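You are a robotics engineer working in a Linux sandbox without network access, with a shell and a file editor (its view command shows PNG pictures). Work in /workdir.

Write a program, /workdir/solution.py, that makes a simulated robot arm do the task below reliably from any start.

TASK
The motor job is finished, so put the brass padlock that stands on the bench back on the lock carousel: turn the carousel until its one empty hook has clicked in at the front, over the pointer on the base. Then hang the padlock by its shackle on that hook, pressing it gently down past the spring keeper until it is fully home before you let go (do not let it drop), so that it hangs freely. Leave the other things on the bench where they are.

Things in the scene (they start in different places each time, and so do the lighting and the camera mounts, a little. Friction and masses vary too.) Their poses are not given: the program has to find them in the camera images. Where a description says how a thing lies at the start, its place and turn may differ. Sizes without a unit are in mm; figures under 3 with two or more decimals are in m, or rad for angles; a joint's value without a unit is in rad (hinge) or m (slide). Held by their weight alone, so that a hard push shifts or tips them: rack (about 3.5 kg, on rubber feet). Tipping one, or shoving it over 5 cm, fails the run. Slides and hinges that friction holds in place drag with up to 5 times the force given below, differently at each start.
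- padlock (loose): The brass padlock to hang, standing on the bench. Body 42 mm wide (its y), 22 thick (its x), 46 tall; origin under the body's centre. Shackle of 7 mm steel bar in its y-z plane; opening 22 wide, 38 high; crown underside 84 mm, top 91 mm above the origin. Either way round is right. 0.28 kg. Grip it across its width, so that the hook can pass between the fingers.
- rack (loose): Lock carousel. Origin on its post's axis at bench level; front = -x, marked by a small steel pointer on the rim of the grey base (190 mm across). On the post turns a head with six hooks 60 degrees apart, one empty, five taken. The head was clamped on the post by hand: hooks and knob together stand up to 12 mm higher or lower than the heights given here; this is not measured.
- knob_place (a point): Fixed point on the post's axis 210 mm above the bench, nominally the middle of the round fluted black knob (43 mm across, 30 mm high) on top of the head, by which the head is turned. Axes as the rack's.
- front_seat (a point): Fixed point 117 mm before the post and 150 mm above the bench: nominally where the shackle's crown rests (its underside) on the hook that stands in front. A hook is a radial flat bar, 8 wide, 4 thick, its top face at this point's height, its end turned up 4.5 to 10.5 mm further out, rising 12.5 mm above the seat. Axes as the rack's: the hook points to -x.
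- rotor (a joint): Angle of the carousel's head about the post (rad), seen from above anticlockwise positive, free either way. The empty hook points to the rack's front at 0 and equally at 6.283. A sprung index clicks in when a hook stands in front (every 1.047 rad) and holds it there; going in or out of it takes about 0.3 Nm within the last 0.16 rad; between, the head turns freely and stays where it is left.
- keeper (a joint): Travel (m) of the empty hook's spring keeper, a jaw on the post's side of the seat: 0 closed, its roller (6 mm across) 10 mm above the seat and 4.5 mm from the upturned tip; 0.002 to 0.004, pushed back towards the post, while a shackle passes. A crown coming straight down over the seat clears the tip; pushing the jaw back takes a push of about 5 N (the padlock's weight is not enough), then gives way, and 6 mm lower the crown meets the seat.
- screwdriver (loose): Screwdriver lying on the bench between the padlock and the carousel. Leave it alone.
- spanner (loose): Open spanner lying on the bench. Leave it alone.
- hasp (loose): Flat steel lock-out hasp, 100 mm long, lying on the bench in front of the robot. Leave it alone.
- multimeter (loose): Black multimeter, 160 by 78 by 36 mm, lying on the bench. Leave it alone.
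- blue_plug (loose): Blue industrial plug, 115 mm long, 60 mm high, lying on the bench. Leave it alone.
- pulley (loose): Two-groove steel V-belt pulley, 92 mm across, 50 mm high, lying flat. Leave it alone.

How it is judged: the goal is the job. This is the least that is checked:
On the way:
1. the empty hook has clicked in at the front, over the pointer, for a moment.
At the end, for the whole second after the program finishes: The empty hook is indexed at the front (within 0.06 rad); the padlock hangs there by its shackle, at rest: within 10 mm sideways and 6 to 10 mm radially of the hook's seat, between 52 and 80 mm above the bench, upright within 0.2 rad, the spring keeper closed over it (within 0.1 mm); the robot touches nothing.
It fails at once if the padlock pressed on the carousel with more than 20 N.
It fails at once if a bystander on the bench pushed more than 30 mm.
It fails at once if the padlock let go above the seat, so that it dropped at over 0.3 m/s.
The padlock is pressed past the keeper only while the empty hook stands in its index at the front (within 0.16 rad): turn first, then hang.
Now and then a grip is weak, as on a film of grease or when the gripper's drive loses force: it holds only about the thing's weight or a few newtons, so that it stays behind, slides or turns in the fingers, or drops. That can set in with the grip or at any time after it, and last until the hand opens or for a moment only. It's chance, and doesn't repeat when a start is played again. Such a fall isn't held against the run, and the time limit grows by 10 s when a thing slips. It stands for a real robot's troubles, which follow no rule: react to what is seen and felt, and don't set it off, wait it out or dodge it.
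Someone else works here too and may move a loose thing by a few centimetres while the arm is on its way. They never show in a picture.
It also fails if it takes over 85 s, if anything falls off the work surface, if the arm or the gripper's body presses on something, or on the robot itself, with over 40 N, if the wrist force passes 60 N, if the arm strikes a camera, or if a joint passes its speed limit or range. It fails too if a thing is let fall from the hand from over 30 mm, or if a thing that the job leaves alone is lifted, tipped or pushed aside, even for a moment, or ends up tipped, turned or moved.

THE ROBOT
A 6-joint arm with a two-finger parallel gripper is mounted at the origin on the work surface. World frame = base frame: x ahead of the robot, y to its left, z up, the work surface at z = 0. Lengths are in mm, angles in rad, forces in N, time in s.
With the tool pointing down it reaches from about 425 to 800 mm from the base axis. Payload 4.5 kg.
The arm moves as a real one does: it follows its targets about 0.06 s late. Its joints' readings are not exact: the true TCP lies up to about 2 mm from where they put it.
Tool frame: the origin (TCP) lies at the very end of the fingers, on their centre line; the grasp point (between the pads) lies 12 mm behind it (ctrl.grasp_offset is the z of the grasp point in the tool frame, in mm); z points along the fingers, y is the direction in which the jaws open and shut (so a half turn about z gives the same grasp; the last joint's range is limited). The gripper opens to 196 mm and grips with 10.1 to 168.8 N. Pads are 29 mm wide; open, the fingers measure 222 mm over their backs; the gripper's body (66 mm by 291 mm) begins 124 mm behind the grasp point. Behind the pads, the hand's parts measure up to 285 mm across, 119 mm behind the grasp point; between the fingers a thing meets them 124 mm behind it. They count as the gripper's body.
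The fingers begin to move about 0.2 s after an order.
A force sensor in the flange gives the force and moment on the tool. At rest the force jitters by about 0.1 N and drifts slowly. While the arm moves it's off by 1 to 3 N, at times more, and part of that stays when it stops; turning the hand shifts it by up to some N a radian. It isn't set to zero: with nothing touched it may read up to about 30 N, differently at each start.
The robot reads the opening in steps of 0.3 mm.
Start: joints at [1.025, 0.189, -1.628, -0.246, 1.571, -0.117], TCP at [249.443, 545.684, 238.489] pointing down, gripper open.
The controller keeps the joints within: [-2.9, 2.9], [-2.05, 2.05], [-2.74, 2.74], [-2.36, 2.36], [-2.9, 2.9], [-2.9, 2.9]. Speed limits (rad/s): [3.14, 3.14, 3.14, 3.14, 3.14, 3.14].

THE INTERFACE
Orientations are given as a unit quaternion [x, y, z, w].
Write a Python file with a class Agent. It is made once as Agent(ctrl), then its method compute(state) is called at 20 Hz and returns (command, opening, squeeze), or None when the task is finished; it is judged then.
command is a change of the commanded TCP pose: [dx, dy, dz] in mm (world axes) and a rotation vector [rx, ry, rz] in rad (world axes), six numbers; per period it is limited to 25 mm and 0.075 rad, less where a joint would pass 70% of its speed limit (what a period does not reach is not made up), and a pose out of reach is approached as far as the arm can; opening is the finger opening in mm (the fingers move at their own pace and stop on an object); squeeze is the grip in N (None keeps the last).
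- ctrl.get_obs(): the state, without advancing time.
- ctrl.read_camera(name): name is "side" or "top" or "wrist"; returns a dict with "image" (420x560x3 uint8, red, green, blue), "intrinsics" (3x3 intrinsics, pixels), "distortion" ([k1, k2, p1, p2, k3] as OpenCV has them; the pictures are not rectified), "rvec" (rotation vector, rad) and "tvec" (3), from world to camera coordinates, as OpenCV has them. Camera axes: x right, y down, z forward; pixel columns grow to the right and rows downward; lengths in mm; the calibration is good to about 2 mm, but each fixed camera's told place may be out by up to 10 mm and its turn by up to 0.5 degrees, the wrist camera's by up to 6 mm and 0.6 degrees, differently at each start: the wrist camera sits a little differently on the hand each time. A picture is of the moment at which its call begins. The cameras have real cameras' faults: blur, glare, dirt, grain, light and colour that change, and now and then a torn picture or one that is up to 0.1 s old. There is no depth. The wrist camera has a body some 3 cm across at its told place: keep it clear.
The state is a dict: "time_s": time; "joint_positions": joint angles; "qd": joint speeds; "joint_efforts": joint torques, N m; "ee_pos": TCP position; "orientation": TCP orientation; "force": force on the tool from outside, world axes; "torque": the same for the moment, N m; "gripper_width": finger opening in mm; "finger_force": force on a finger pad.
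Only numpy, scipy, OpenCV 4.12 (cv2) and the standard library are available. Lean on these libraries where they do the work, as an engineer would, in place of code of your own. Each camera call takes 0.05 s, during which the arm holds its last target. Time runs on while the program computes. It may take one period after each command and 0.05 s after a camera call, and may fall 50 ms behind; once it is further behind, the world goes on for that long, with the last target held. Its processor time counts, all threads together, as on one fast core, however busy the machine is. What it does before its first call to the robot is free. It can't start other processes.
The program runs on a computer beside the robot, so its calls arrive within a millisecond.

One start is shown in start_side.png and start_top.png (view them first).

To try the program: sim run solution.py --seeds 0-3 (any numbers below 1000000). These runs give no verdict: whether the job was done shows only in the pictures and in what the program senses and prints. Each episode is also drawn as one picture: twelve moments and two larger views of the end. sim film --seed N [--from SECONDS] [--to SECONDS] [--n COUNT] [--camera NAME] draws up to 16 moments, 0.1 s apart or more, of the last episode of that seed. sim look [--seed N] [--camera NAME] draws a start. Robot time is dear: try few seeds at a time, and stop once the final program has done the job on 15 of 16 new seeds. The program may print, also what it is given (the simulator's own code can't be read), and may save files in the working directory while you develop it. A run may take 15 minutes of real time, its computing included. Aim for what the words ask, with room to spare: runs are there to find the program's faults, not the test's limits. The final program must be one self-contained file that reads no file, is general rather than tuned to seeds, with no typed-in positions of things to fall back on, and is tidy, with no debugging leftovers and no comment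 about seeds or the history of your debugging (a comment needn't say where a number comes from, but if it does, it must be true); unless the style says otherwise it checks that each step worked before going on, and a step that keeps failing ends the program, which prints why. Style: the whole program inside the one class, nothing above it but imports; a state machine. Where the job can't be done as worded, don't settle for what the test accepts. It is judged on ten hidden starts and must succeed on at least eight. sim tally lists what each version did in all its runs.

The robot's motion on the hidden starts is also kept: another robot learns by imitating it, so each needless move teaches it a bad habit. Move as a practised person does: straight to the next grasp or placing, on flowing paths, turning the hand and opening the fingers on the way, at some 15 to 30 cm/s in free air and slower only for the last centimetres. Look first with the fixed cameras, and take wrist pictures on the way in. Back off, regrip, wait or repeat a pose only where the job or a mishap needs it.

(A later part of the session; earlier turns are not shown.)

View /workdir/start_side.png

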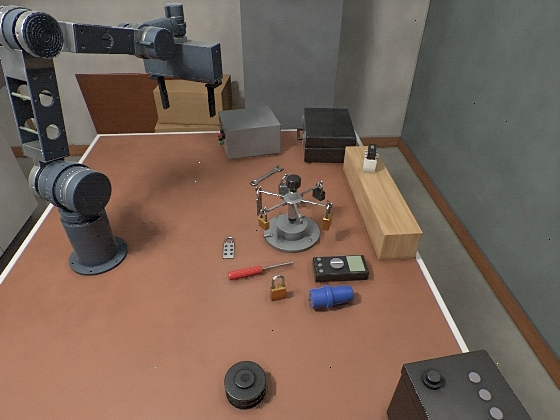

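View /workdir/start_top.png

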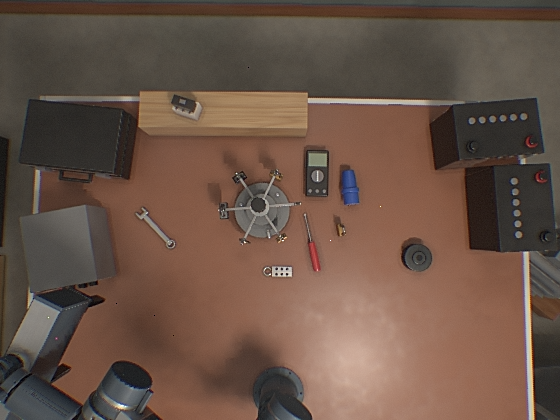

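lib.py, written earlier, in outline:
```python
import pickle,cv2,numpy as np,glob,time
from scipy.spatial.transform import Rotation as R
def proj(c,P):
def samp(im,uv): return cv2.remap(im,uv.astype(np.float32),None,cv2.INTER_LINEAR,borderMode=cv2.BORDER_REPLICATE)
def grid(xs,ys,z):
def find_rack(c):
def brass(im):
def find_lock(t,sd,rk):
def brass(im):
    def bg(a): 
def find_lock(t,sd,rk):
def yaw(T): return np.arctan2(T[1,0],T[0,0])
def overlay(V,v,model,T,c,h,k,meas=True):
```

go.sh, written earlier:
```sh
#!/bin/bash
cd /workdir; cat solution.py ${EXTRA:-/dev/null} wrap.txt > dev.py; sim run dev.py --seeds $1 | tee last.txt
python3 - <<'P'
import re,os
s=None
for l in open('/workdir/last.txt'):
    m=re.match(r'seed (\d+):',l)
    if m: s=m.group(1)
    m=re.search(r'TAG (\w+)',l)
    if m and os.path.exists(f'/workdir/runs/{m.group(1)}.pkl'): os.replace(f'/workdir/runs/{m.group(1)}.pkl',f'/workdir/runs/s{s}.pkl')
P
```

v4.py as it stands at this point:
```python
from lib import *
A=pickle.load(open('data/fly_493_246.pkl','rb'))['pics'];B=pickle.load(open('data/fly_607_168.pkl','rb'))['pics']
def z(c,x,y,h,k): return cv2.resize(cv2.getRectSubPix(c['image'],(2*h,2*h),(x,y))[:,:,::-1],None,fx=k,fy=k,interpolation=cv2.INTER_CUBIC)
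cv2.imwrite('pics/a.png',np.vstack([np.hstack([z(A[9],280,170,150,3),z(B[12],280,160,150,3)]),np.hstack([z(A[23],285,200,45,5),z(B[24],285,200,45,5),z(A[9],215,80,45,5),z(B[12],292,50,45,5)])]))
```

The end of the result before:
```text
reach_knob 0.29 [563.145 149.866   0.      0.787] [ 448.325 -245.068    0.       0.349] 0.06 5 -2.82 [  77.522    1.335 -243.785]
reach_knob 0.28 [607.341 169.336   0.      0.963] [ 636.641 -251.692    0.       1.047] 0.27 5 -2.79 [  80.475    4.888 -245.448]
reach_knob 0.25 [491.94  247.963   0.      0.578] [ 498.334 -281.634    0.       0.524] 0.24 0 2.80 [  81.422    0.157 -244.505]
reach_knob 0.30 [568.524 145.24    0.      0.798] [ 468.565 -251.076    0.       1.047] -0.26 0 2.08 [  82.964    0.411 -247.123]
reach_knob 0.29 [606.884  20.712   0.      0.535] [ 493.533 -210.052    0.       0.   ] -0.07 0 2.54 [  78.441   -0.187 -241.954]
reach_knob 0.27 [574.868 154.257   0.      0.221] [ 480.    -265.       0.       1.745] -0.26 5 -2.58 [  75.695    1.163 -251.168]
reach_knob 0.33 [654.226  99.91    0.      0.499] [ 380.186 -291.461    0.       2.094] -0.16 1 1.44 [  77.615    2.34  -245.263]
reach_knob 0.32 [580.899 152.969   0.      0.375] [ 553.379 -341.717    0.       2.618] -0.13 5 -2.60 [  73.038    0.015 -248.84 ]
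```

```bash
cd /workdir; cat > an.py <<'E'
from lib import *
import sys
d=pickle.load(open('runs/s%s.pkl'%sys.argv[1],'rb'));L=d['log'];what=sys.argv[2:]
print([(l['state'],round(l['time_s'],1)) for i,l in enumerate(L) if i==0 or l['state']!=L[i-1]['state']])
if 'pics' in what:
  for i,p in enumerate(d['pics']):
    if p['name']!='wrist' or not p['matches']: continue
    T,q,c=p['fits'][0][1];v=np.linalg.norm(p['st']['ee_pos']-p['prev']['ee_pos'])*20
    print(i,p['state'],'%.2f'%p['st']['time_s'],p['st']['ee_pos'].round(),'v%.0f sc %.2f q %.2f'%(v,p['matches'][0][0],q),T[:3,3].round(1),'%.3f'%yaw(T),'| est',(p['lock'] if p['state']=='reach_lock' else p['rack'])['mean'].round(2))
for s in what:
  S=[l for l in L if l['state']==s]
  for l in S:
    out=np.array([np.cos(l['hook']),np.sin(l['hook']),0]);Rr=np.array([out,np.cross([0,0,1],out),[0,0,1]]);o=np.r_[l['rack'][:2],l['rack'][2]]
    Rt=R.from_quat(l['orientation']).as_matrix();p=l['ee_pos']
    if l['held'] is not None: p=p+Rt@(l['held']@[0,0,84,1])[:3]-[0,0,150]
    print('%.2f'%l['time_s'],(Rr@(p-o)).round(2),(Rr@(l['hand'][:3]-l['ee_pos'])).round(1),'yaw %.3f left %.3f'%(yaw(Rt),(l['front']-l['hook']+np.pi)%(2*np.pi)-np.pi),(Rr@(l['force']-S[0]['force'])).round(1),(Rr@(l['torque']-S[0]['torque'])).round(2),'%.1f %.0f'%(l['gripper_width'],l['finger_force']))
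E
./go.sh 1; python3 an.py 1 pics turn_head grip_lock press release
```

```text
seed 1: ran (22.86 s, 0.11 s of it while the program computed)
  peaks (forces smoothed over 0.04 s; joint_speed as a share of its limit): {'wrist_N': 15.94, 'joint_speed': 0.43}
  printed:
    TAG d2f89ca8 done
seed 1 drawn, picture: /workdir/pics/film_11_1.png
1 run
[('reach_knob', 0.0), ('turn_head', 4.1), ('reach_lock', 7.4), ('grip_lock', 10.9), ('carry', 11.3), ('press', 15.2), ('release', 19.7), ('done', 21.6)]
3 reach_knob 1.96 [523. 257. 294.] v244 sc 0.43 q 0.45 [610.8 161.   -6.3] 0.965 | est [607.35 169.33   0.     0.96]
4 reach_knob 2.21 [557. 218. 291.] v246 sc 0.46 q 0.49 [608.8 161.6  -5.5] 0.958 | est [610.33 162.15  -4.29   0.96]
5 reach_knob 2.46 [585. 189. 285.] v186 sc 0.55 q 0.47 [611.5 160.3  -7. ] 0.961 | est [609.58 161.91  -4.76   0.96]
6 reach_knob 2.71 [605. 168. 272.] v146 sc 0.52 q 0.53 [611.4 160.2  -5.5] 0.962 | est [610.45 161.18  -5.63   0.96]
7 reach_knob 2.96 [611. 161. 250.] v123 sc 0.53 q 0.59 [612.3 158.8  -6.1] 0.965 | est [610.83 160.74  -5.74   0.96]
8 reach_knob 3.21 [612. 161. 229.] v108 sc 0.55 q 0.56 [612.3 158.9  -6.1] 0.965 | est [611.36 160.03  -5.99   0.96]
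9 turn_head 4.16 [612. 160. 194.] v0 sc 0.55 q 0.51 [611.9 158.7  -7. ] 0.964 | est [611.66 159.65  -6.08   0.96]
10 turn_head 4.56 [612. 160. 194.] v0 sc 0.31 q 0.37 [611.1 153.5 -12.1] 0.781 | est [611.86 159.13  -6.21   0.78]
11 turn_head 4.96 [612. 160. 194.] v1 sc 0.30 q 0.58 [611.6 159.6  -9.4] 0.285 | est [611.79 158.41  -7.07   0.33]
12 turn_head 5.36 [612. 160. 194.] v0 sc 0.34 q 0.40 [609.4 157.8 -14. ] -0.149 | est [611.8  158.55  -7.23  -0.12]
13 turn_head 5.76 [612. 160. 194.] v1 sc 0.35 q 0.38 [606.5 160.4 -11.5] -0.571 | est [611.61 158.34  -7.88  -0.58]
14 turn_head 6.16 [612. 160. 194.] v0 sc 0.31 q 0.34 [607.2 162.3 -10.5] -1.029 | est [611.02 158.6   -7.74  -1.03]
15 turn_head 6.56 [612. 160. 194.] v1 sc 0.32 q 0.33 [608.8 164.3 -10.2] -1.488 | est [610.54 159.1   -7.46  -1.49]
16 turn_head 7.36 [612. 160. 194.] v3 sc 0.41 q 0.58 [612.8 161.3  -8. ] -1.804 | est [610.34 159.83  -7.11  -1.8 ]
17 reach_lock 9.01 [ 630. -142.  193.] v237 sc 0.32 q 0.40 [ 643.4 -261.8    0. ] -2.082 | est [ 636.64 -251.69    0.     -2.09]
18 reach_lock 9.26 [ 638. -190.  179.] v249 sc 0.30 q 0.39 [ 643.9 -262.2    0. ] -2.100 | est [ 643.01 -261.15    0.     -2.08]
19 reach_lock 9.51 [ 642. -231.  161.] v212 sc 0.33 q 0.33 [ 645.3 -262.7    0. ] -2.146 | est [ 643.41 -261.66    0.     -2.09]
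20 reach_lock 9.76 [ 645. -259.  136.] v182 sc 0.37 q 0.45 [ 644.7 -262.5    0. ] -2.106 | est [ 644.11 -262.03    0.     -2.1 ]
21 reach_lock 10.01 [ 645. -262.  104.] v165 sc 0.48 q 0.55 [ 644.8 -263.1    0. ] -2.067 | est [ 644.32 -262.2     0.     -2.1 ]
22 reach_lock 10.26 [ 645. -263.   76.] v138 sc 0.50 q 0.55 [ 644.6 -263.4    0. ] -2.059 | est [ 644.48 -262.51    0.     -2.1 ]
23 carry 13.81 [466.  37.  99.] v224 sc 0.24 q 0.27 [611.2 163.2  -5.7] -1.797 | est [611.88 160.45  -6.33  -1.8 ]
24 carry 14.06 [451.  73.  99.] v181 sc 0.33 q 0.32 [612.4 161.9  -3.1] -1.804 | est [611.88 160.45  -6.33  -1.8 ]
25 carry 14.31 [447. 104.  99.] v137 sc 0.42 q 0.34 [612.7 158.1  -2.6] -1.807 | est [612.34 161.17  -5.78  -1.8 ]
26 carry 14.56 [463. 116. 100.] v99 sc 0.52 q 0.51 [612.2 160.1  -3.7] -1.814 | est [612.81 160.12  -5.35  -1.81]
27 carry 14.81 [478. 121.  99.] v75 sc 0.53 q 0.48 [612.3 159.9  -3.9] -1.815 | est [612.77 160.15  -5.22  -1.81]
4.11 [  0.45  -0.06 200.28] [-0.5  0.1 -0.3] yaw 1.234 left -2.788 [0. 0. 0.] [0. 0. 0.] 42.3 50
4.16 [  0.22   0.44 200.4 ] [-0.5  0.1 -0.3] yaw 1.234 left -2.788 [0.2 0.1 0.2] [ 0.08 -0.09  0.11] 42.3 50
4.26 [  0.21   0.44 200.41] [-0.5  0.1 -0.3] yaw 1.224 left -2.778 [ 0.  -0.5  0.2] [ 0.06 -0.04  0.24] 42.3 50
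4.31 [  0.2    0.45 200.41] [-0.5  0.1 -0.3] yaw 1.208 left -2.762 [ 0.3 -0.2  0.2] [ 0.09 -0.02  0.19] 42.3 50
4.36 [  0.19   0.45 200.4 ] [-0.5  0.  -0.3] yaw 1.182 left -2.736 [-0.1 -0.2  0.8] [0.12 0.04 0.19] 42.3 50
4.41 [  0.17   0.46 200.4 ] [-0.5  0.  -0.3] yaw 1.147 left -2.701 [-1.  -0.4  1.3] [0.15 0.11 0.21] 42.3 50
4.46 [  0.15   0.47 200.4 ] [-0.5 -0.  -0.3] yaw 1.104 left -2.657 [-1.  -0.8  0.8] [0.2  0.18 0.22] 42.3 50
4.51 [  0.12   0.49 200.4 ] [-0.4 -0.  -0.3] yaw 1.052 left -2.605 [-1.4 -0.6  0.8] [0.23 0.29 0.21] 42.3 50
4.56 [ -0.08   1.2  201.26] [-0.4 -0.1 -0.3] yaw 0.992 left -2.545 [-1.5 -0.8  1.1] [0.29 0.41 0.19] 42.3 50
4.66 [ -0.19   1.22 201.25] [-0.4 -0.1 -0.3] yaw 0.917 left -2.471 [-1.9 -2.1  0.5] [0.22 0.51 0.67] 42.3 50
4.71 [ -0.27   1.22 201.26] [-0.4 -0.2 -0.3] yaw 0.862 left -2.415 [-1.5 -2.5  0.1] [0.31 0.58 0.15] 42.3 50
4.76 [ -0.37   1.23 201.25] [-0.4 -0.2 -0.3] yaw 0.797 left -2.351 [-2.3 -2.6  0.7] [0.32 0.64 0.14] 42.3 50
4.81 [ -0.46   1.22 201.25] [-0.3 -0.3 -0.3] yaw 0.733 left -2.286 [-3.2 -2.6  0.9] [0.32 0.7  0.16] 42.3 50
4.86 [ -0.61   1.23 201.24] [-0.2 -0.3 -0.2] yaw 0.668 left -2.222 [-4.9 -3.3  1.5] [0.25 1.25 0.4 ] 42.3 50
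4.91 [ -0.8    1.27 201.23] [-0.1 -0.4 -0.2] yaw 0.604 left -2.158 [-4.4 -6.2  2.1] [-0.26  0.97  0.44] 42.3 50
4.96 [ -0.76   1.13 201.41] [-0.1 -0.4 -0.3] yaw 0.538 left -2.091 [-2.6 -6.5  0.4] [0.05 0.5  0.04] 42.3 50
5.06 [ -0.94   1.11 201.39] [ 0.  -0.5 -0.2] yaw 0.464 left -2.018 [-6.2 -7.   2.5] [-0.26  1.32  1.12] 42.3 50
5.11 [ -0.98   1.05 201.39] [ 0.  -0.5 -0.2] yaw 0.407 left -1.961 [-4.4 -7.2  2.5] [-0.33  1.04  0.27] 42.3 50
5.16 [ -1.03   1.01 201.41] [ 0.  -0.5 -0.3] yaw 0.342 left -1.895 [-2.9 -6.4  0.9] [0.2  0.82 0.12] 42.3 50
5.21 [ -1.1    0.95 201.42] [ 0.1 -0.5 -0.3] yaw 0.278 left -1.831 [-3.5 -5.9  0.3] [0.23 0.94 0.14] 42.3 50
5.26 [ -1.17   0.88 201.42] [ 0.1 -0.5 -0.3] yaw 0.212 left -1.766 [-4.5 -6.6 -0.9] [0.26 1.08 0.12] 42.3 50
5.31 [ -1.23   0.81 201.42] [ 0.2 -0.5 -0.3] yaw 0.147 left -1.701 [-4.2 -7.5  0.3] [0.31 1.23 0.13] 42.3 50
5.36 [ -1.42   0.98 202.07] [ 0.2 -0.5 -0.3] yaw 0.082 left -1.636 [-3.2 -7.7  0.1] [0.34 1.35 0.11] 42.3 50
5.46 [ -1.54   0.88 202.08] [ 0.3 -0.5 -0.3] yaw 0.007 left -1.561 [-3.8 -8.3 -0.4] [0.24 1.44 0.62] 42.3 50
5.51 [ -1.61   0.8  202.07] [ 0.3 -0.5 -0.3] yaw -0.049 left -1.505 [-3.7 -8.  -0.5] [0.36 1.47 0.1 ] 42.3 50
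5.56 [ -1.69   0.69 202.08] [ 0.4 -0.5 -0.3] yaw -0.114 left -1.440 [-3.4 -7.2 -0.4] [0.39 1.56 0.09] 42.3 50
5.61 [ -1.75   0.59 202.08] [ 0.4 -0.4 -0.3] yaw -0.178 left -1.376 [-4.2 -8.9 -1.3] [0.42 1.66 0.11] 42.3 50
5.66 [ -1.81   0.47 202.08] [ 0.5 -0.4 -0.3] yaw -0.243 left -1.311 [-3.4 -8.7 -1.4] [0.45 1.74 0.09] 42.3 50
5.71 [ -1.88   0.34 202.08] [ 0.6 -0.4 -0.3] yaw -0.308 left -1.246 [-3.  -9.4 -2.6] [0.49 1.83 0.1 ] 42.3 50
5.76 [ -1.76   0.83 201.95] [ 0.6 -0.3 -0.3] yaw -0.373 left -1.181 [ -3.7 -10.3  -1.6] [0.27 2.05 0.22] 42.3 50
5.86 [ -1.93   0.62 201.93] [ 0.8 -0.2 -0.3] yaw -0.447 left -1.106 [ -0.6 -13.6  -0.1] [-0.68  1.2   0.87] 42.3 50
5.91 [ -1.94   0.55 201.95] [ 0.8 -0.2 -0.3] yaw -0.503 left -1.050 [ -1.5 -10.4  -1.8] [0.39 1.37 0.04] 42.3 50
5.96 [ -2.     0.38 201.93] [ 0.8 -0.1 -0.3] yaw -0.568 left -0.986 [ -0.9 -15.1  -1.1] [-0.72  1.71  0.71] 42.3 50
6.01 [ -2.04   0.24 201.94] [ 0.8 -0.  -0.3] yaw -0.631 left -0.922 [  0.8 -13.   -0.7] [-0.23  1.31  0.27] 42.3 50
6.06 [ -2.05   0.13 201.94] [ 0.8 -0.  -0.3] yaw -0.698 left -0.856 [  0.2 -10.1  -1. ] [0.42 1.72 0.03] 42.3 50
6.11 [ -2.06   0.01 201.95] [ 0.8  0.  -0.3] yaw -0.763 left -0.791 [ -0.7 -11.4  -2.2] [0.46 1.91 0.08] 42.3 50
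6.16 [ -1.89   0.55 201.68] [ 0.8  0.1 -0.3] yaw -0.828 left -0.726 [ -0.7 -10.4  -2.9] [0.53 2.1  0.07] 42.3 50
6.26 [ -1.95   0.46 201.68] [ 0.8  0.1 -0.3] yaw -0.903 left -0.651 [ -0.6 -12.   -2. ] [0.33 2.29 0.59] 42.3 50
6.31 [ -1.99   0.38 201.68] [ 0.8  0.1 -0.3] yaw -0.959 left -0.595 [  0.2 -11.   -3.2] [0.41 2.32 0.06] 42.3 50
6.36 [ -2.03   0.29 201.68] [ 0.9  0.1 -0.3] yaw -1.023 left -0.530 [  0.5 -11.9  -3.3] [0.31 2.27 0.05] 42.3 50
6.41 [ -2.02   0.22 201.68] [ 0.8  0.1 -0.3] yaw -1.088 left -0.466 [  1.4 -12.6  -2.1] [0.08 2.11 0.08] 42.3 50
6.46 [ -2.04   0.13 201.68] [ 0.8  0.1 -0.3] yaw -1.153 left -0.401 [  2.2 -12.3  -3.6] [0.03 2.19 0.06] 42.3 50
6.51 [ -2.06   0.04 201.68] [ 0.8  0.1 -0.3] yaw -1.218 left -0.336 [  2.3 -11.8  -3.5] [-0.02  2.25  0.07] 42.3 50
6.56 [ -1.88   0.69 201.34] [ 0.8  0.1 -0.3] yaw -1.282 left -0.261 [  2.5 -13.2  -3.6] [-0.09  2.29  0.06] 42.3 50
6.66 [ -1.94   0.64 201.34] [ 0.8  0.1 -0.3] yaw -1.355 left -0.189 [  3.4 -13.4  -3.9] [-0.33  2.35  0.44] 42.3 50
6.71 [ -1.98   0.58 201.34] [ 0.9  0.1 -0.3] yaw -1.397 left -0.147 [  5.1 -12.4  -3. ] [-0.25  2.29 -0.02] 42.3 50
6.76 [ -1.98   0.44 201.32] [ 0.8  0.2 -0.3] yaw -1.440 left -0.104 [  5.4 -14.7  -2.2] [-0.84  1.91  0.54] 42.3 50
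6.81 [ -1.97   0.34 201.33] [ 0.8  0.3 -0.3] yaw -1.475 left -0.068 [  5.4 -14.3  -3.5] [-0.57  1.9   0.34] 42.3 50
6.86 [ -1.97   0.33 201.33] [ 0.8  0.2 -0.3] yaw -1.505 left -0.038 [  5.3 -13.8  -3.4] [-0.4   1.94  0.13] 42.3 50
6.91 [ -1.97   0.38 201.34] [ 0.8  0.2 -0.3] yaw -1.526 left -0.017 [  4.9 -12.9  -4.3] [-0.34  2.3   0.  ] 42.3 50
6.96 [ -1.98   0.41 201.35] [ 0.8  0.1 -0.3] yaw -1.538 left -0.017 [  3.9 -13.3  -4.7] [-0.29  2.51 -0.07] 42.3 50
7.01 [ -2.     0.42 201.34] [ 0.8  0.1 -0.3] yaw -1.542 left -0.017 [  3.5 -12.6  -4.2] [-0.31  2.5  -0.02] 42.3 50
7.06 [ -2.01   0.42 201.34] [ 0.8  0.1 -0.3] yaw -1.543 left -0.017 [  3.6 -12.9  -4.2] [-0.32  2.46  0.  ] 42.3 50
7.11 [ -2.02   0.42 201.34] [ 0.8  0.1 -0.3] yaw -1.543 left -0.017 [  3.5 -13.   -4. ] [-0.32  2.44 -0.  ] 42.3 50
7.16 [ -2.02   0.42 201.34] [ 0.8  0.1 -0.3] yaw -1.543 left -0.017 [  3.6 -12.8  -4.4] [-0.32  2.45 -0.01] 42.3 50
7.21 [ -2.02   0.42 201.35] [ 0.8  0.1 -0.3] yaw -1.543 left -0.017 [  3.7 -12.6  -4.1] [-0.32  2.45 -0.01] 42.3 50
7.26 [ -1.88   0.45 201.35] [ 0.7  0.1 -0.3] yaw -1.543 left -0.017 [ 14.1 -13.3   7.2] [-0.81 -1.63 -0.16] 47.1 0
7.31 [ -1.62   0.51 201.17] [ 0.4  0.  -0.1] yaw -1.543 left -0.017 [ 14.5 -13.8   7.6] [-0.85 -1.68 -0.17] 55.9 0
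10.91 [ 89.99 414.34  23.76] [ 0.1  0.5 -1.4] yaw -2.087 left -0.021 [0. 0. 0.] [0. 0. 0.] 58.1 0
10.96 [ 90.16 414.19  22.32] [-0.1  0.6  0. ] yaw -2.087 left -0.021 [ 0.3 -0.2  0.2] [-0.01 -0.02 -0.  ] 58.1 0
11.01 [ 90.05 414.29  22.3 ] [0.  0.5 0. ] yaw -2.087 left -0.021 [0.5 0.2 1.6] [0.01 0.01 0.  ] 58.1 0
11.06 [ 89.99 414.36  22.36] [ 0.1  0.4 -0. ] yaw -2.087 left -0.021 [0.2 0.1 1.5] [ 0.01  0.02 -0.  ] 58.1 0
11.11 [ 89.99 414.35  22.35] [ 0.1  0.4 -0. ] yaw -2.087 left -0.021 [ 0.  -0.   1.4] [-0.01  0.01 -0.  ] 58.1 0
11.16 [ 89.99 414.35  22.35] [ 0.1  0.4 -0. ] yaw -2.087 left -0.021 [0.1 0.  0.9] [-0.01  0.01 -0.01] 53.1 0
11.21 [ 90.   414.35  22.35] [ 0.1  0.4 -0. ] yaw -2.087 left -0.021 [0.3 0.2 1.3] [ 0.    0.01 -0.01] 44.2 0
11.26 [ 90.   414.35  22.35] [ 0.1  0.4 -0. ] yaw -2.087 left -0.021 [ 0.3 -0.1  2. ] [-0.01 -0.03 -0.02] 41.4 110
15.21 [119.73  -0.28  22.55] [-1.6  0.3 -0.5] yaw 0.282 left -0.012 [0. 0. 0.] [0. 0. 0.] 41.4 110
15.26 [118.03  -0.27  22.57] [ 0.1  0.3 -0.6] yaw 0.282 left -0.012 [-1.9 -0.5 -0. ] [0.   0.16 0.01] 41.4 110
15.31 [117.64  -0.27  22.57] [ 0.5  0.3 -0.6] yaw 0.282 left -0.012 [-0.6 -0.5  0.2] [0.01 0.01 0.  ] 41.4 110
15.36 [117.68  -0.29  22.52] [ 0.4  0.3 -0.5] yaw 0.282 left -0.012 [ 0.  -0.4  0.3] [ 0.01 -0.05  0.01] 41.4 110
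15.41 [117.68  -0.3   22.51] [ 0.4  0.3 -0.9] yaw 0.282 left -0.012 [-0.  -0.3  0.3] [-0.   -0.05  0.01] 41.4 110
15.46 [117.68  -0.29  22.5 ] [ 0.4  0.3 -1.3] yaw 0.282 left -0.012 [ 0.2 -0.3  0.8] [ 0.01 -0.06  0.01] 41.4 110
15.51 [117.69  -0.29  22.29] [ 0.4  0.3 -1.5] yaw 0.282 left -0.012 [-0.  -0.5  0.4] [ 0.01 -0.07  0.01] 41.4 110
15.56 [117.6   -0.28  22.01] [ 0.5  0.3 -1.6] yaw 0.282 left -0.012 [ 0.1 -0.2  0.4] [ 0.   -0.04  0.  ] 41.4 110
15.61 [117.57  -0.27  21.64] [ 0.6  0.3 -1.6] yaw 0.282 left -0.012 [-0.  -0.3  0.3] [ 0.01 -0.04  0.  ] 41.4 110
15.66 [117.6   -0.28  21.19] [ 0.5  0.3 -1.6] yaw 0.282 left -0.012 [ 0.1 -0.5  0.3] [ 0.01 -0.05  0.01] 41.4 110
15.71 [117.66  -0.29  20.72] [ 0.5  0.3 -1.5] yaw 0.282 left -0.012 [ 0.5 -0.5  0.2] [ 0.01 -0.05  0.01] 41.4 110
15.76 [117.7   -0.29  20.27] [ 0.4  0.3 -1.5] yaw 0.282 left -0.012 [ 0.  -0.7  0.2] [-0.   -0.04  0.01] 41.4 110
15.81 [117.73  -0.3   19.83] [ 0.4  0.3 -1.4] yaw 0.282 left -0.012 [-0.2 -0.6  0.4] [ 0.01 -0.04  0.01] 41.4 110
15.86 [117.75  -0.3   19.4 ] [ 0.4  0.3 -1.4] yaw 0.282 left -0.012 [ 0.4 -0.6  0.4] [ 0.01 -0.05  0.  ] 41.4 110
15.91 [117.76  -0.31  18.98] [ 0.4  0.3 -1.4] yaw 0.282 left -0.012 [ 0.1 -0.8  0.3] [ 0.01 -0.05  0.01] 41.4 110
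15.96 [117.78  -0.31  18.56] [ 0.3  0.3 -1.4] yaw 0.282 left -0.012 [ 0.4 -0.5  0.8] [ 0.01 -0.05  0.01] 41.4 110
16.01 [117.78  -0.31  18.15] [ 0.3  0.3 -1.3] yaw 0.282 left -0.012 [ 0.3 -0.1  0.7] [ 0.   -0.04  0.  ] 41.4 110
16.06 [117.79  -0.31  17.74] [ 0.3  0.3 -1.3] yaw 0.282 left -0.012 [ 0.4 -0.   0.4] [ 0.   -0.04 -0.  ] 41.4 110
16.11 [117.79  -0.31  17.34] [ 0.3  0.3 -1.3] yaw 0.282 left -0.012 [0.6 0.1 0.7] [ 0.01 -0.04  0.  ] 41.4 110
16.16 [117.8   -0.31  16.93] [ 0.3  0.3 -1.3] yaw 0.282 left -0.012 [ 0.1 -0.4  0.7] [ 0.   -0.05  0.  ] 41.4 110
16.21 [117.8   -0.32  16.53] [ 0.3  0.3 -1.3] yaw 0.282 left -0.012 [ 0.4 -0.2  0.7] [ 0.01 -0.04 -0.  ] 41.4 110
16.26 [117.8   -0.31  16.13] [ 0.3  0.3 -1.3] yaw 0.282 left -0.012 [ 0.1 -0.3  0.9] [ 0.01 -0.04  0.01] 41.4 110
16.31 [117.81  -0.31  15.72] [ 0.3  0.3 -1.3] yaw 0.282 left -0.012 [ 0.  -0.5  0.8] [ 0.   -0.04  0.01] 41.4 110
16.36 [117.8   -0.31  15.32] [ 0.3  0.3 -1.3] yaw 0.282 left -0.012 [ 0.1 -0.3  0.7] [ 0.01 -0.04  0.01] 41.4 110
16.41 [117.8   -0.31  14.92] [ 0.3  0.3 -1.3] yaw 0.282 left -0.012 [ 0.2 -0.2  1. ] [ 0.   -0.05  0.01] 41.4 110
16.46 [117.8   -0.31  14.52] [ 0.3  0.3 -1.3] yaw 0.282 left -0.012 [ 0.2 -0.1  0.8] [ 0.02 -0.06 -0.  ] 41.4 110
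16.51 [117.8   -0.31  14.13] [ 0.3  0.3 -1.3] yaw 0.282 left -0.012 [0.6 0.2 1. ] [ 0.07 -0.12  0.  ] 41.4 110
16.56 [117.78  -0.3   13.76] [ 0.3  0.3 -1.4] yaw 0.282 left -0.012 [1.  0.  1.6] [ 0.08 -0.24 -0.  ] 41.4 110
16.61 [117.76  -0.26  13.41] [ 0.4  0.2 -1.4] yaw 0.282 left -0.012 [1.6 0.1 2.9] [ 0.09 -0.38  0.  ] 41.4 110
16.66 [117.74  -0.23  13.05] [ 0.4  0.2 -1.5] yaw 0.282 left -0.012 [ 2.3 -0.1  3.8] [ 0.11 -0.52 -0.  ] 41.4 110
16.71 [117.73  -0.22  12.7 ] [ 0.5  0.2 -1.5] yaw 0.282 left -0.012 [2.9 0.1 4.5] [ 0.12 -0.65 -0.  ] 41.4 110
16.76 [117.74  -0.21  12.34] [ 0.6  0.2 -1.5] yaw 0.282 left -0.012 [3.7 0.2 5.8] [ 0.13 -0.81 -0.  ] 41.4 110
16.81 [117.78  -0.22  11.99] [ 0.7  0.2 -1.6] yaw 0.282 left -0.012 [ 4.3 -0.   6.4] [ 0.12 -0.93 -0.  ] 41.4 110
16.86 [117.91  -0.24  11.55] [ 0.7  0.2 -1.5] yaw 0.282 left -0.012 [4.6 0.  6.1] [ 0.11 -1.05 -0.  ] 41.4 110
16.91 [118.13  -0.27  11.02] [ 0.6  0.2 -1.4] yaw 0.282 left -0.012 [5.  0.2 5.4] [ 0.1  -1.14 -0.01] 41.4 110
16.96 [118.41  -0.32  10.42] [ 0.4  0.3 -1.2] yaw 0.282 left -0.012 [5.2 0.2 5.1] [ 0.09 -1.2   0.  ] 41.4 110
17.01 [118.7   -0.37   9.84] [ 0.2  0.3 -1. ] yaw 0.282 left -0.012 [5.4 0.1 4.2] [ 0.07 -1.19 -0.01] 41.4 110
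17.06 [118.97  -0.42   9.28] [ 0.1  0.4 -0.9] yaw 0.282 left -0.012 [5.4 0.  3.5] [ 0.05 -1.17 -0.  ] 41.4 110
17.11 [119.23  -0.46   8.76] [-0.1  0.5 -0.8] yaw 0.282 left -0.012 [ 5.  -0.2  2.8] [ 0.04 -1.14 -0.  ] 41.4 110
17.16 [119.45  -0.5    8.26] [-0.2  0.5 -0.7] yaw 0.282 left -0.012 [ 4.5 -0.5  2.4] [ 0.03 -1.09  0.  ] 41.4 110
17.21 [119.58  -0.53   7.85] [-0.2  0.5 -0.7] yaw 0.282 left -0.012 [ 4.2 -0.8  1.9] [ 0.02 -0.96  0.  ] 41.4 110
17.26 [119.57  -0.52   7.58] [-0.1  0.5 -0.8] yaw 0.282 left -0.012 [ 4.1 -0.3  2. ] [ 0.01 -0.91  0.  ] 41.4 110
17.31 [119.54  -0.52   7.32] [ 0.1  0.5 -0.9] yaw 0.282 left -0.012 [ 3.5 -0.4  1.7] [ 0.02 -0.87 -0.01] 41.4 110
17.36 [119.55  -0.52   7.02] [ 0.1  0.5 -1. ] yaw 0.282 left -0.012 [ 3.1 -0.2  1.6] [ 0.01 -0.81  0.  ] 41.4 110
17.41 [119.57  -0.52   6.69] [ 0.2  0.5 -1.1] yaw 0.282 left -0.012 [ 3.2 -0.3  1.1] [ 0.01 -0.74  0.  ] 41.4 110
17.46 [119.58  -0.53   6.35] [ 0.3  0.5 -1.1] yaw 0.282 left -0.012 [ 2.5 -0.2  1.3] [ 0.01 -0.67 -0.  ] 41.4 110
17.51 [119.61  -0.53   5.98] [ 0.3  0.5 -1.2] yaw 0.282 left -0.012 [ 2.3 -0.3  0.4] [ 0.01 -0.62  0.01] 41.4 110
17.56 [119.63  -0.52   5.6 ] [ 0.3  0.5 -1.2] yaw 0.282 left -0.012 [ 2.2 -0.5  0.4] [-0.   -0.55  0.01] 41.4 110
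17.61 [119.65  -0.47   5.21] [ 0.3  0.4 -1.2] yaw 0.282 left -0.012 [ 2.2 -0.7  0.4] [-0.01 -0.51  0.  ] 41.4 110
17.66 [119.67  -0.42   4.83] [ 0.3  0.4 -1.2] yaw 0.282 left -0.012 [ 1.9 -0.5 -0.2] [-0.   -0.45  0.01] 41.4 110
17.71 [119.68  -0.38   4.44] [ 0.3  0.3 -1.2] yaw 0.282 left -0.012 [ 1.3 -0.7 -0.5] [-0.   -0.41  0.  ] 41.4 110
17.76 [119.68  -0.34   4.06] [ 0.3  0.3 -1.3] yaw 0.282 left -0.012 [ 1.2 -0.7 -0.3] [ 0.01 -0.37  0.01] 41.4 110
17.81 [119.68  -0.31   3.67] [ 0.3  0.3 -1.3] yaw 0.282 left -0.012 [ 1.1 -0.6 -0.2] [ 0.01 -0.34  0.01] 41.4 110
17.86 [119.66  -0.28   3.29] [ 0.3  0.2 -1.3] yaw 0.282 left -0.012 [ 0.6 -0.7 -0.1] [ 0.   -0.32  0.01] 41.4 110
17.91 [119.64  -0.25   2.92] [ 0.3  0.2 -1.3] yaw 0.282 left -0.012 [ 0.7 -0.6 -0.1] [-0.   -0.3   0.01] 41.4 110
17.96 [119.6   -0.25   2.56] [ 0.4  0.2 -1.4] yaw 0.282 left -0.012 [ 0.7 -0.7 -0.4] [ 0.01 -0.25  0.01] 41.4 110
18.01 [119.53  -0.27   2.24] [ 0.5  0.2 -1.4] yaw 0.282 left -0.012 [ 0.4 -0.7  0.3] [ 0.01 -0.16  0.01] 41.4 110
18.06 [119.44  -0.26   1.93] [ 0.6  0.2 -1.5] yaw 0.282 left -0.012 [-0.3 -0.6  0.7] [ 0.01 -0.08  0.01] 41.4 110
18.11 [119.37  -0.26   1.62] [ 0.7  0.2 -1.6] yaw 0.282 left -0.012 [-0.4 -0.5  1.1] [ 0.01 -0.04  0.01] 41.4 110
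18.16 [119.35  -0.24   1.25] [ 0.7  0.2 -1.7] yaw 0.282 left -0.012 [-0.1  0.1  1.4] [ 0.07 -0.05  0.01] 41.4 110
18.21 [119.34  -0.22   0.87] [ 0.7  0.2 -1.7] yaw 0.282 left -0.012 [-0.1  0.2  1.9] [ 0.15 -0.05 -0.  ] 41.4 110
18.26 [119.29  -0.19   0.53] [ 0.8  0.2 -1.7] yaw 0.282 left -0.012 [-0.2  0.8  3.1] [ 0.2  -0.08  0.01] 41.4 110
18.31 [119.17  -0.16   0.3 ] [ 0.9  0.1 -1.9] yaw 0.282 left -0.012 [1.  0.9 6.1] [ 0.21 -0.31  0.  ] 41.4 110
18.36 [118.97  -0.12   0.16] [ 1.2  0.1 -2. ] yaw 0.282 left -0.012 [1.6 0.7 8.6] [ 0.22 -0.4  -0.  ] 41.4 110
18.41 [118.8   -0.09   0.  ] [ 1.4  0.  -2. ] yaw 0.282 left -0.012 [ 2.1  1.  11. ] [ 0.22 -0.52 -0.01] 41.4 110
18.46 [118.66  -0.06  -0.08] [ 1.6  0.  -1.8] yaw 0.282 left -0.012 [ 2.7  0.8 12.3] [ 0.21 -0.57 -0.01] 41.4 110
18.51 [118.58  -0.05  -0.07] [ 1.7 -0.  -1.7] yaw 0.282 left -0.012 [ 2.6  0.7 11.9] [ 0.21 -0.54  0.  ] 41.4 110
18.56 [118.59  -0.05  -0.07] [ 1.7 -0.  -1.6] yaw 0.282 left -0.012 [ 2.7  0.8 11.6] [ 0.2  -0.55  0.  ] 41.4 110
18.61 [118.58  -0.05  -0.07] [ 1.7 -0.  -1.5] yaw 0.282 left -0.012 [ 2.4  0.6 11.7] [ 0.21 -0.55 -0.  ] 41.4 110
18.66 [118.58  -0.05  -0.07] [ 1.7 -0.  -1.4] yaw 0.282 left -0.012 [ 2.5  0.6 11.9] [ 0.21 -0.55  0.  ] 41.4 110
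18.71 [118.58  -0.05  -0.07] [ 1.7 -0.  -1.3] yaw 0.282 left -0.012 [ 2.6  0.8 11.9] [ 0.2  -0.54 -0.  ] 41.4 110
18.76 [118.61  -0.05  -0.1 ] [ 1.6 -0.  -1.2] yaw 0.282 left -0.012 [ 2.3  0.9 12.3] [ 0.21 -0.51  0.  ] 41.4 110
18.81 [118.67  -0.06  -0.15] [ 1.6  0.  -1.1] yaw 0.282 left -0.012 [ 2.   0.8 12.8] [ 0.22 -0.46 -0.  ] 41.4 110
18.86 [118.72  -0.07  -0.19] [ 1.5  0.  -0.9] yaw 0.282 left -0.012 [ 1.9  0.9 13.6] [ 0.24 -0.42 -0.  ] 41.4 110
18.91 [118.78  -0.08  -0.21] [ 1.4  0.  -0.8] yaw 0.282 left -0.012 [ 1.2  1.  13.2] [ 0.23 -0.3  -0.  ] 41.4 110
18.96 [118.81  -0.09  -0.18] [ 1.4  0.  -0.7] yaw 0.282 left -0.012 [ 0.6  1.1 12.3] [ 0.23 -0.19 -0.  ] 41.4 110
19.01 [118.85  -0.1   -0.15] [ 1.3  0.1 -0.7] yaw 0.282 left -0.012 [ 0.3  1.  11.7] [ 0.24 -0.06 -0.  ] 41.4 110
19.06 [118.89  -0.1   -0.12] [ 1.3  0.1 -0.6] yaw 0.282 left -0.012 [-0.3  0.9 10.7] [ 0.24  0.05 -0.  ] 41.4 110
19.11 [118.93  -0.11  -0.09] [ 1.2  0.1 -0.5] yaw 0.282 left -0.012 [-0.6  1.1  9.9] [ 0.25  0.17 -0.  ] 41.4 110
19.16 [118.97  -0.12  -0.05] [ 1.2  0.1 -0.5] yaw 0.282 left -0.012 [-1.3  1.1  9.1] [ 0.24  0.28 -0.  ] 41.4 110
19.21 [119.01  -0.13  -0.03] [ 1.1  0.1 -0.4] yaw 0.282 left -0.012 [-1.6  1.   8.5] [ 0.24  0.35 -0.01] 41.4 110
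19.26 [119.07  -0.13   0.  ] [ 1.1  0.1 -0.3] yaw 0.282 left -0.012 [-1.7  1.3  8.1] [ 0.25  0.35 -0.  ] 41.4 110
19.31 [119.19  -0.16   0.02] [ 0.9  0.1 -0.2] yaw 0.282 left -0.012 [-2.   1.4  8.1] [0.26 0.34 0.  ] 41.4 110
19.36 [119.35  -0.18   0.04] [ 0.7  0.2 -0.2] yaw 0.282 left -0.012 [-1.7  1.   7.6] [ 0.26  0.31 -0.  ] 41.4 110
19.41 [119.5   -0.21   0.08] [ 0.5  0.2 -0.1] yaw 0.282 left -0.012 [-1.8  1.1  7.2] [0.26 0.29 0.  ] 41.4 110
19.46 [119.64  -0.23   0.13] [ 0.4  0.2 -0. ] yaw 0.282 left -0.012 [-1.8  1.3  6.6] [ 0.26  0.27 -0.  ] 41.4 110
19.51 [119.76  -0.25   0.17] [0.2 0.2 0. ] yaw 0.282 left -0.012 [-1.6  1.2  6.2] [0.26 0.24 0.  ] 41.4 110
19.56 [119.85  -0.27   0.22] [0.1 0.3 0.1] yaw 0.282 left -0.012 [-1.3  1.3  5.4] [0.26 0.21 0.01] 41.4 110
19.61 [119.94  -0.28   0.28] [0.  0.3 0.1] yaw 0.282 left -0.012 [-1.1  1.2  4.9] [0.26 0.19 0.  ] 41.4 110
19.66 [120.01  -0.3    0.34] [-0.1  0.3  0.1] yaw 0.282 left -0.012 [-0.7  1.2  4.4] [0.25 0.15 0.  ] 41.4 110
19.71 [120.07  -0.3    0.4 ] [-0.1  0.3  0.1] yaw 0.282 left -0.012 [0. 0. 0.] [0. 0. 0.] 41.4 110
19.76 [120.1   -0.31   0.46] [-0.2  0.3  0. ] yaw 0.282 left -0.012 [-0.5 -0.1 -0.9] [ 0.01  0.06 -0.  ] 41.4 110
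19.81 [120.1   -0.31   0.49] [-0.2  0.3 -0. ] yaw 0.282 left -0.012 [-0.4  0.2 -1.2] [-0.    0.07  0.01] 41.4 110
19.86 [120.08  -0.31   0.52] [-0.2  0.3 -0. ] yaw 0.282 left -0.012 [-0.5 -0.1 -1.6] [-0.    0.06 -0.  ] 41.4 110
19.91 [120.06  -0.31   0.55] [-0.1  0.3 -0.1] yaw 0.282 left -0.012 [-0.3  0.1 -2. ] [-0.01  0.04 -0.  ] 41.4 110
19.96 [120.    -0.32   0.64] [-0.1  0.3 -0.2] yaw 0.282 left -0.012 [ 0.9 -1.2  0. ] [-0.23 -0.2   0.01] 46.5 0
20.01 [119.93  -0.33   0.75] [ 0.   0.3 -0.3] yaw 0.282 left -0.012 [ 0.7 -1.3 -0.2] [-0.24 -0.21  0.  ] 55.3 0
20.06 [119.88  -0.32   0.82] [ 1.9  0.3 -0. ] yaw 0.282 left -0.012 [ 1.1 -1.4  0. ] [-0.24 -0.2   0.  ] 61.0 0
20.11 [119.97  -0.32   1.12] [5.5 0.3 0.5] yaw 0.282 left -0.012 [-0.7 -1.4 -0.4] [-0.25 -0.04  0.01] 62.9 0
20.16 [121.49  -0.34   1.76] [9.4 0.3 1.4] yaw 0.282 left -0.012 [-1.1 -1.9  0.1] [-0.24  0.    0.02] 63.5 0
20.21 [125.08  -0.35   2.64] [12.8  0.3  3.4] yaw 0.282 left -0.012 [-1.  -2.1 -0.6] [-0.24 -0.02  0.01] 63.8 0
20.26 [130.47  -0.36   4.3 ] [15.6  0.4  6.4] yaw 0.282 left -0.012 [-1.6 -1.8 -1.4] [-0.25 -0.05  0.  ] 63.8 0
20.31 [137.48  -0.38   7.11] [16.5  0.4  9.5] yaw 0.282 left -0.012 [-0.6 -1.4 -2.6] [-0.24 -0.08  0.01] 63.8 0
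20.36 [145.48  -0.41  11.49] [15.4  0.4 11.5] yaw 0.282 left -0.012 [ 0.8 -1.9 -1.6] [-0.25 -0.2   0.01] 64.1 0
20.41 [153.32  -0.44  17.25] [13.2  0.4 11.8] yaw 0.282 left -0.012 [ 1.6 -1.8 -1.6] [-0.25 -0.29  0.01] 64.1 0
20.46 [160.14  -0.44  23.65] [10.4  0.4 10.3] yaw 0.282 left -0.012 [ 0.7 -1.2 -1.4] [-0.25 -0.32  0.01] 64.1 0
20.51 [165.56  -0.43  29.81] [7.8 0.4 7.7] yaw 0.282 left -0.012 [ 1.  -1.7  0.9] [-0.27 -0.33  0.01] 64.1 0
20.56 [169.52  -0.42  34.96] [5.4 0.4 4.6] yaw 0.282 left -0.012 [ 1.9 -1.2  0.9] [-0.25 -0.33  0.01] 64.1 0
20.61 [172.18  -0.4   38.72] [3.1 0.4 1.3] yaw 0.282 left -0.012 [ 2.2 -0.7  0.9] [-0.25 -0.32  0.  ] 64.1 0
20.66 [173.67  -0.39  40.83] [ 1.6  0.4 -0.8] yaw 0.282 left -0.012 [ 2.  -0.9  1.5] [-0.25 -0.32 -0.  ] 64.1 0
20.81 [174.59  -0.37  41.03] [ 0.6  0.4 -1. ] yaw 0.282 left -0.012 [ 0.9 -1.1  0. ] [-0.25 -0.21  0.  ] 64.1 0
20.96 [174.63  -0.34  40.99] [ 0.5  0.3 -1. ] yaw 0.282 left -0.012 [ 0.8 -1.3 -0.2] [-0.25 -0.21  0.01] 64.1 0
21.11 [174.69  -0.33  40.88] [ 0.5  0.3 -0.9] yaw 0.282 left -0.012 [ 0.9 -1.1 -0.1] [-0.24 -0.2   0.01] 64.1 0
21.26 [174.72  -0.33  40.69] [ 0.4  0.3 -0.7] yaw 0.282 left -0.012 [ 0.6 -1.1 -0.1] [-0.25 -0.2   0.01] 64.1 0
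21.41 [174.74  -0.33  40.6 ] [ 0.4  0.3 -0.6] yaw 0.282 left -0.012 [ 0.6 -1.2 -0.2] [-0.24 -0.2   0.01] 64.1 0
```

View /workdir/pics/film_11_1.png

```bash
cd /workdir; cat > sh.py <<'E'
from lib import *
import sys
d=pickle.load(open('runs/s%s.pkl'%sys.argv[1],'rb'));o=[]
for i in eval(sys.argv[2]):
    p=d['pics'][i];im=p['image'][:,:,::-1];im=im[:320,80:480].copy() if p['name']=='wrist' else cv2.resize(im[130:290,170:370],None,fx=2,fy=2,interpolation=cv2.INTER_CUBIC)
    cv2.putText(im,'%d %s %.1f'%(i,p['state'],p['obs']['time_s']),(5,314),0,.5,(255,255,255));o.append(im)
cv2.imwrite('pics/a.png',tile(o,4))
E
python3 sh.py 1 "[8,9,11,13,16,21,22,24,25,26,27,28,29,30,38,39]"
```

View /workdir/pics/a.png

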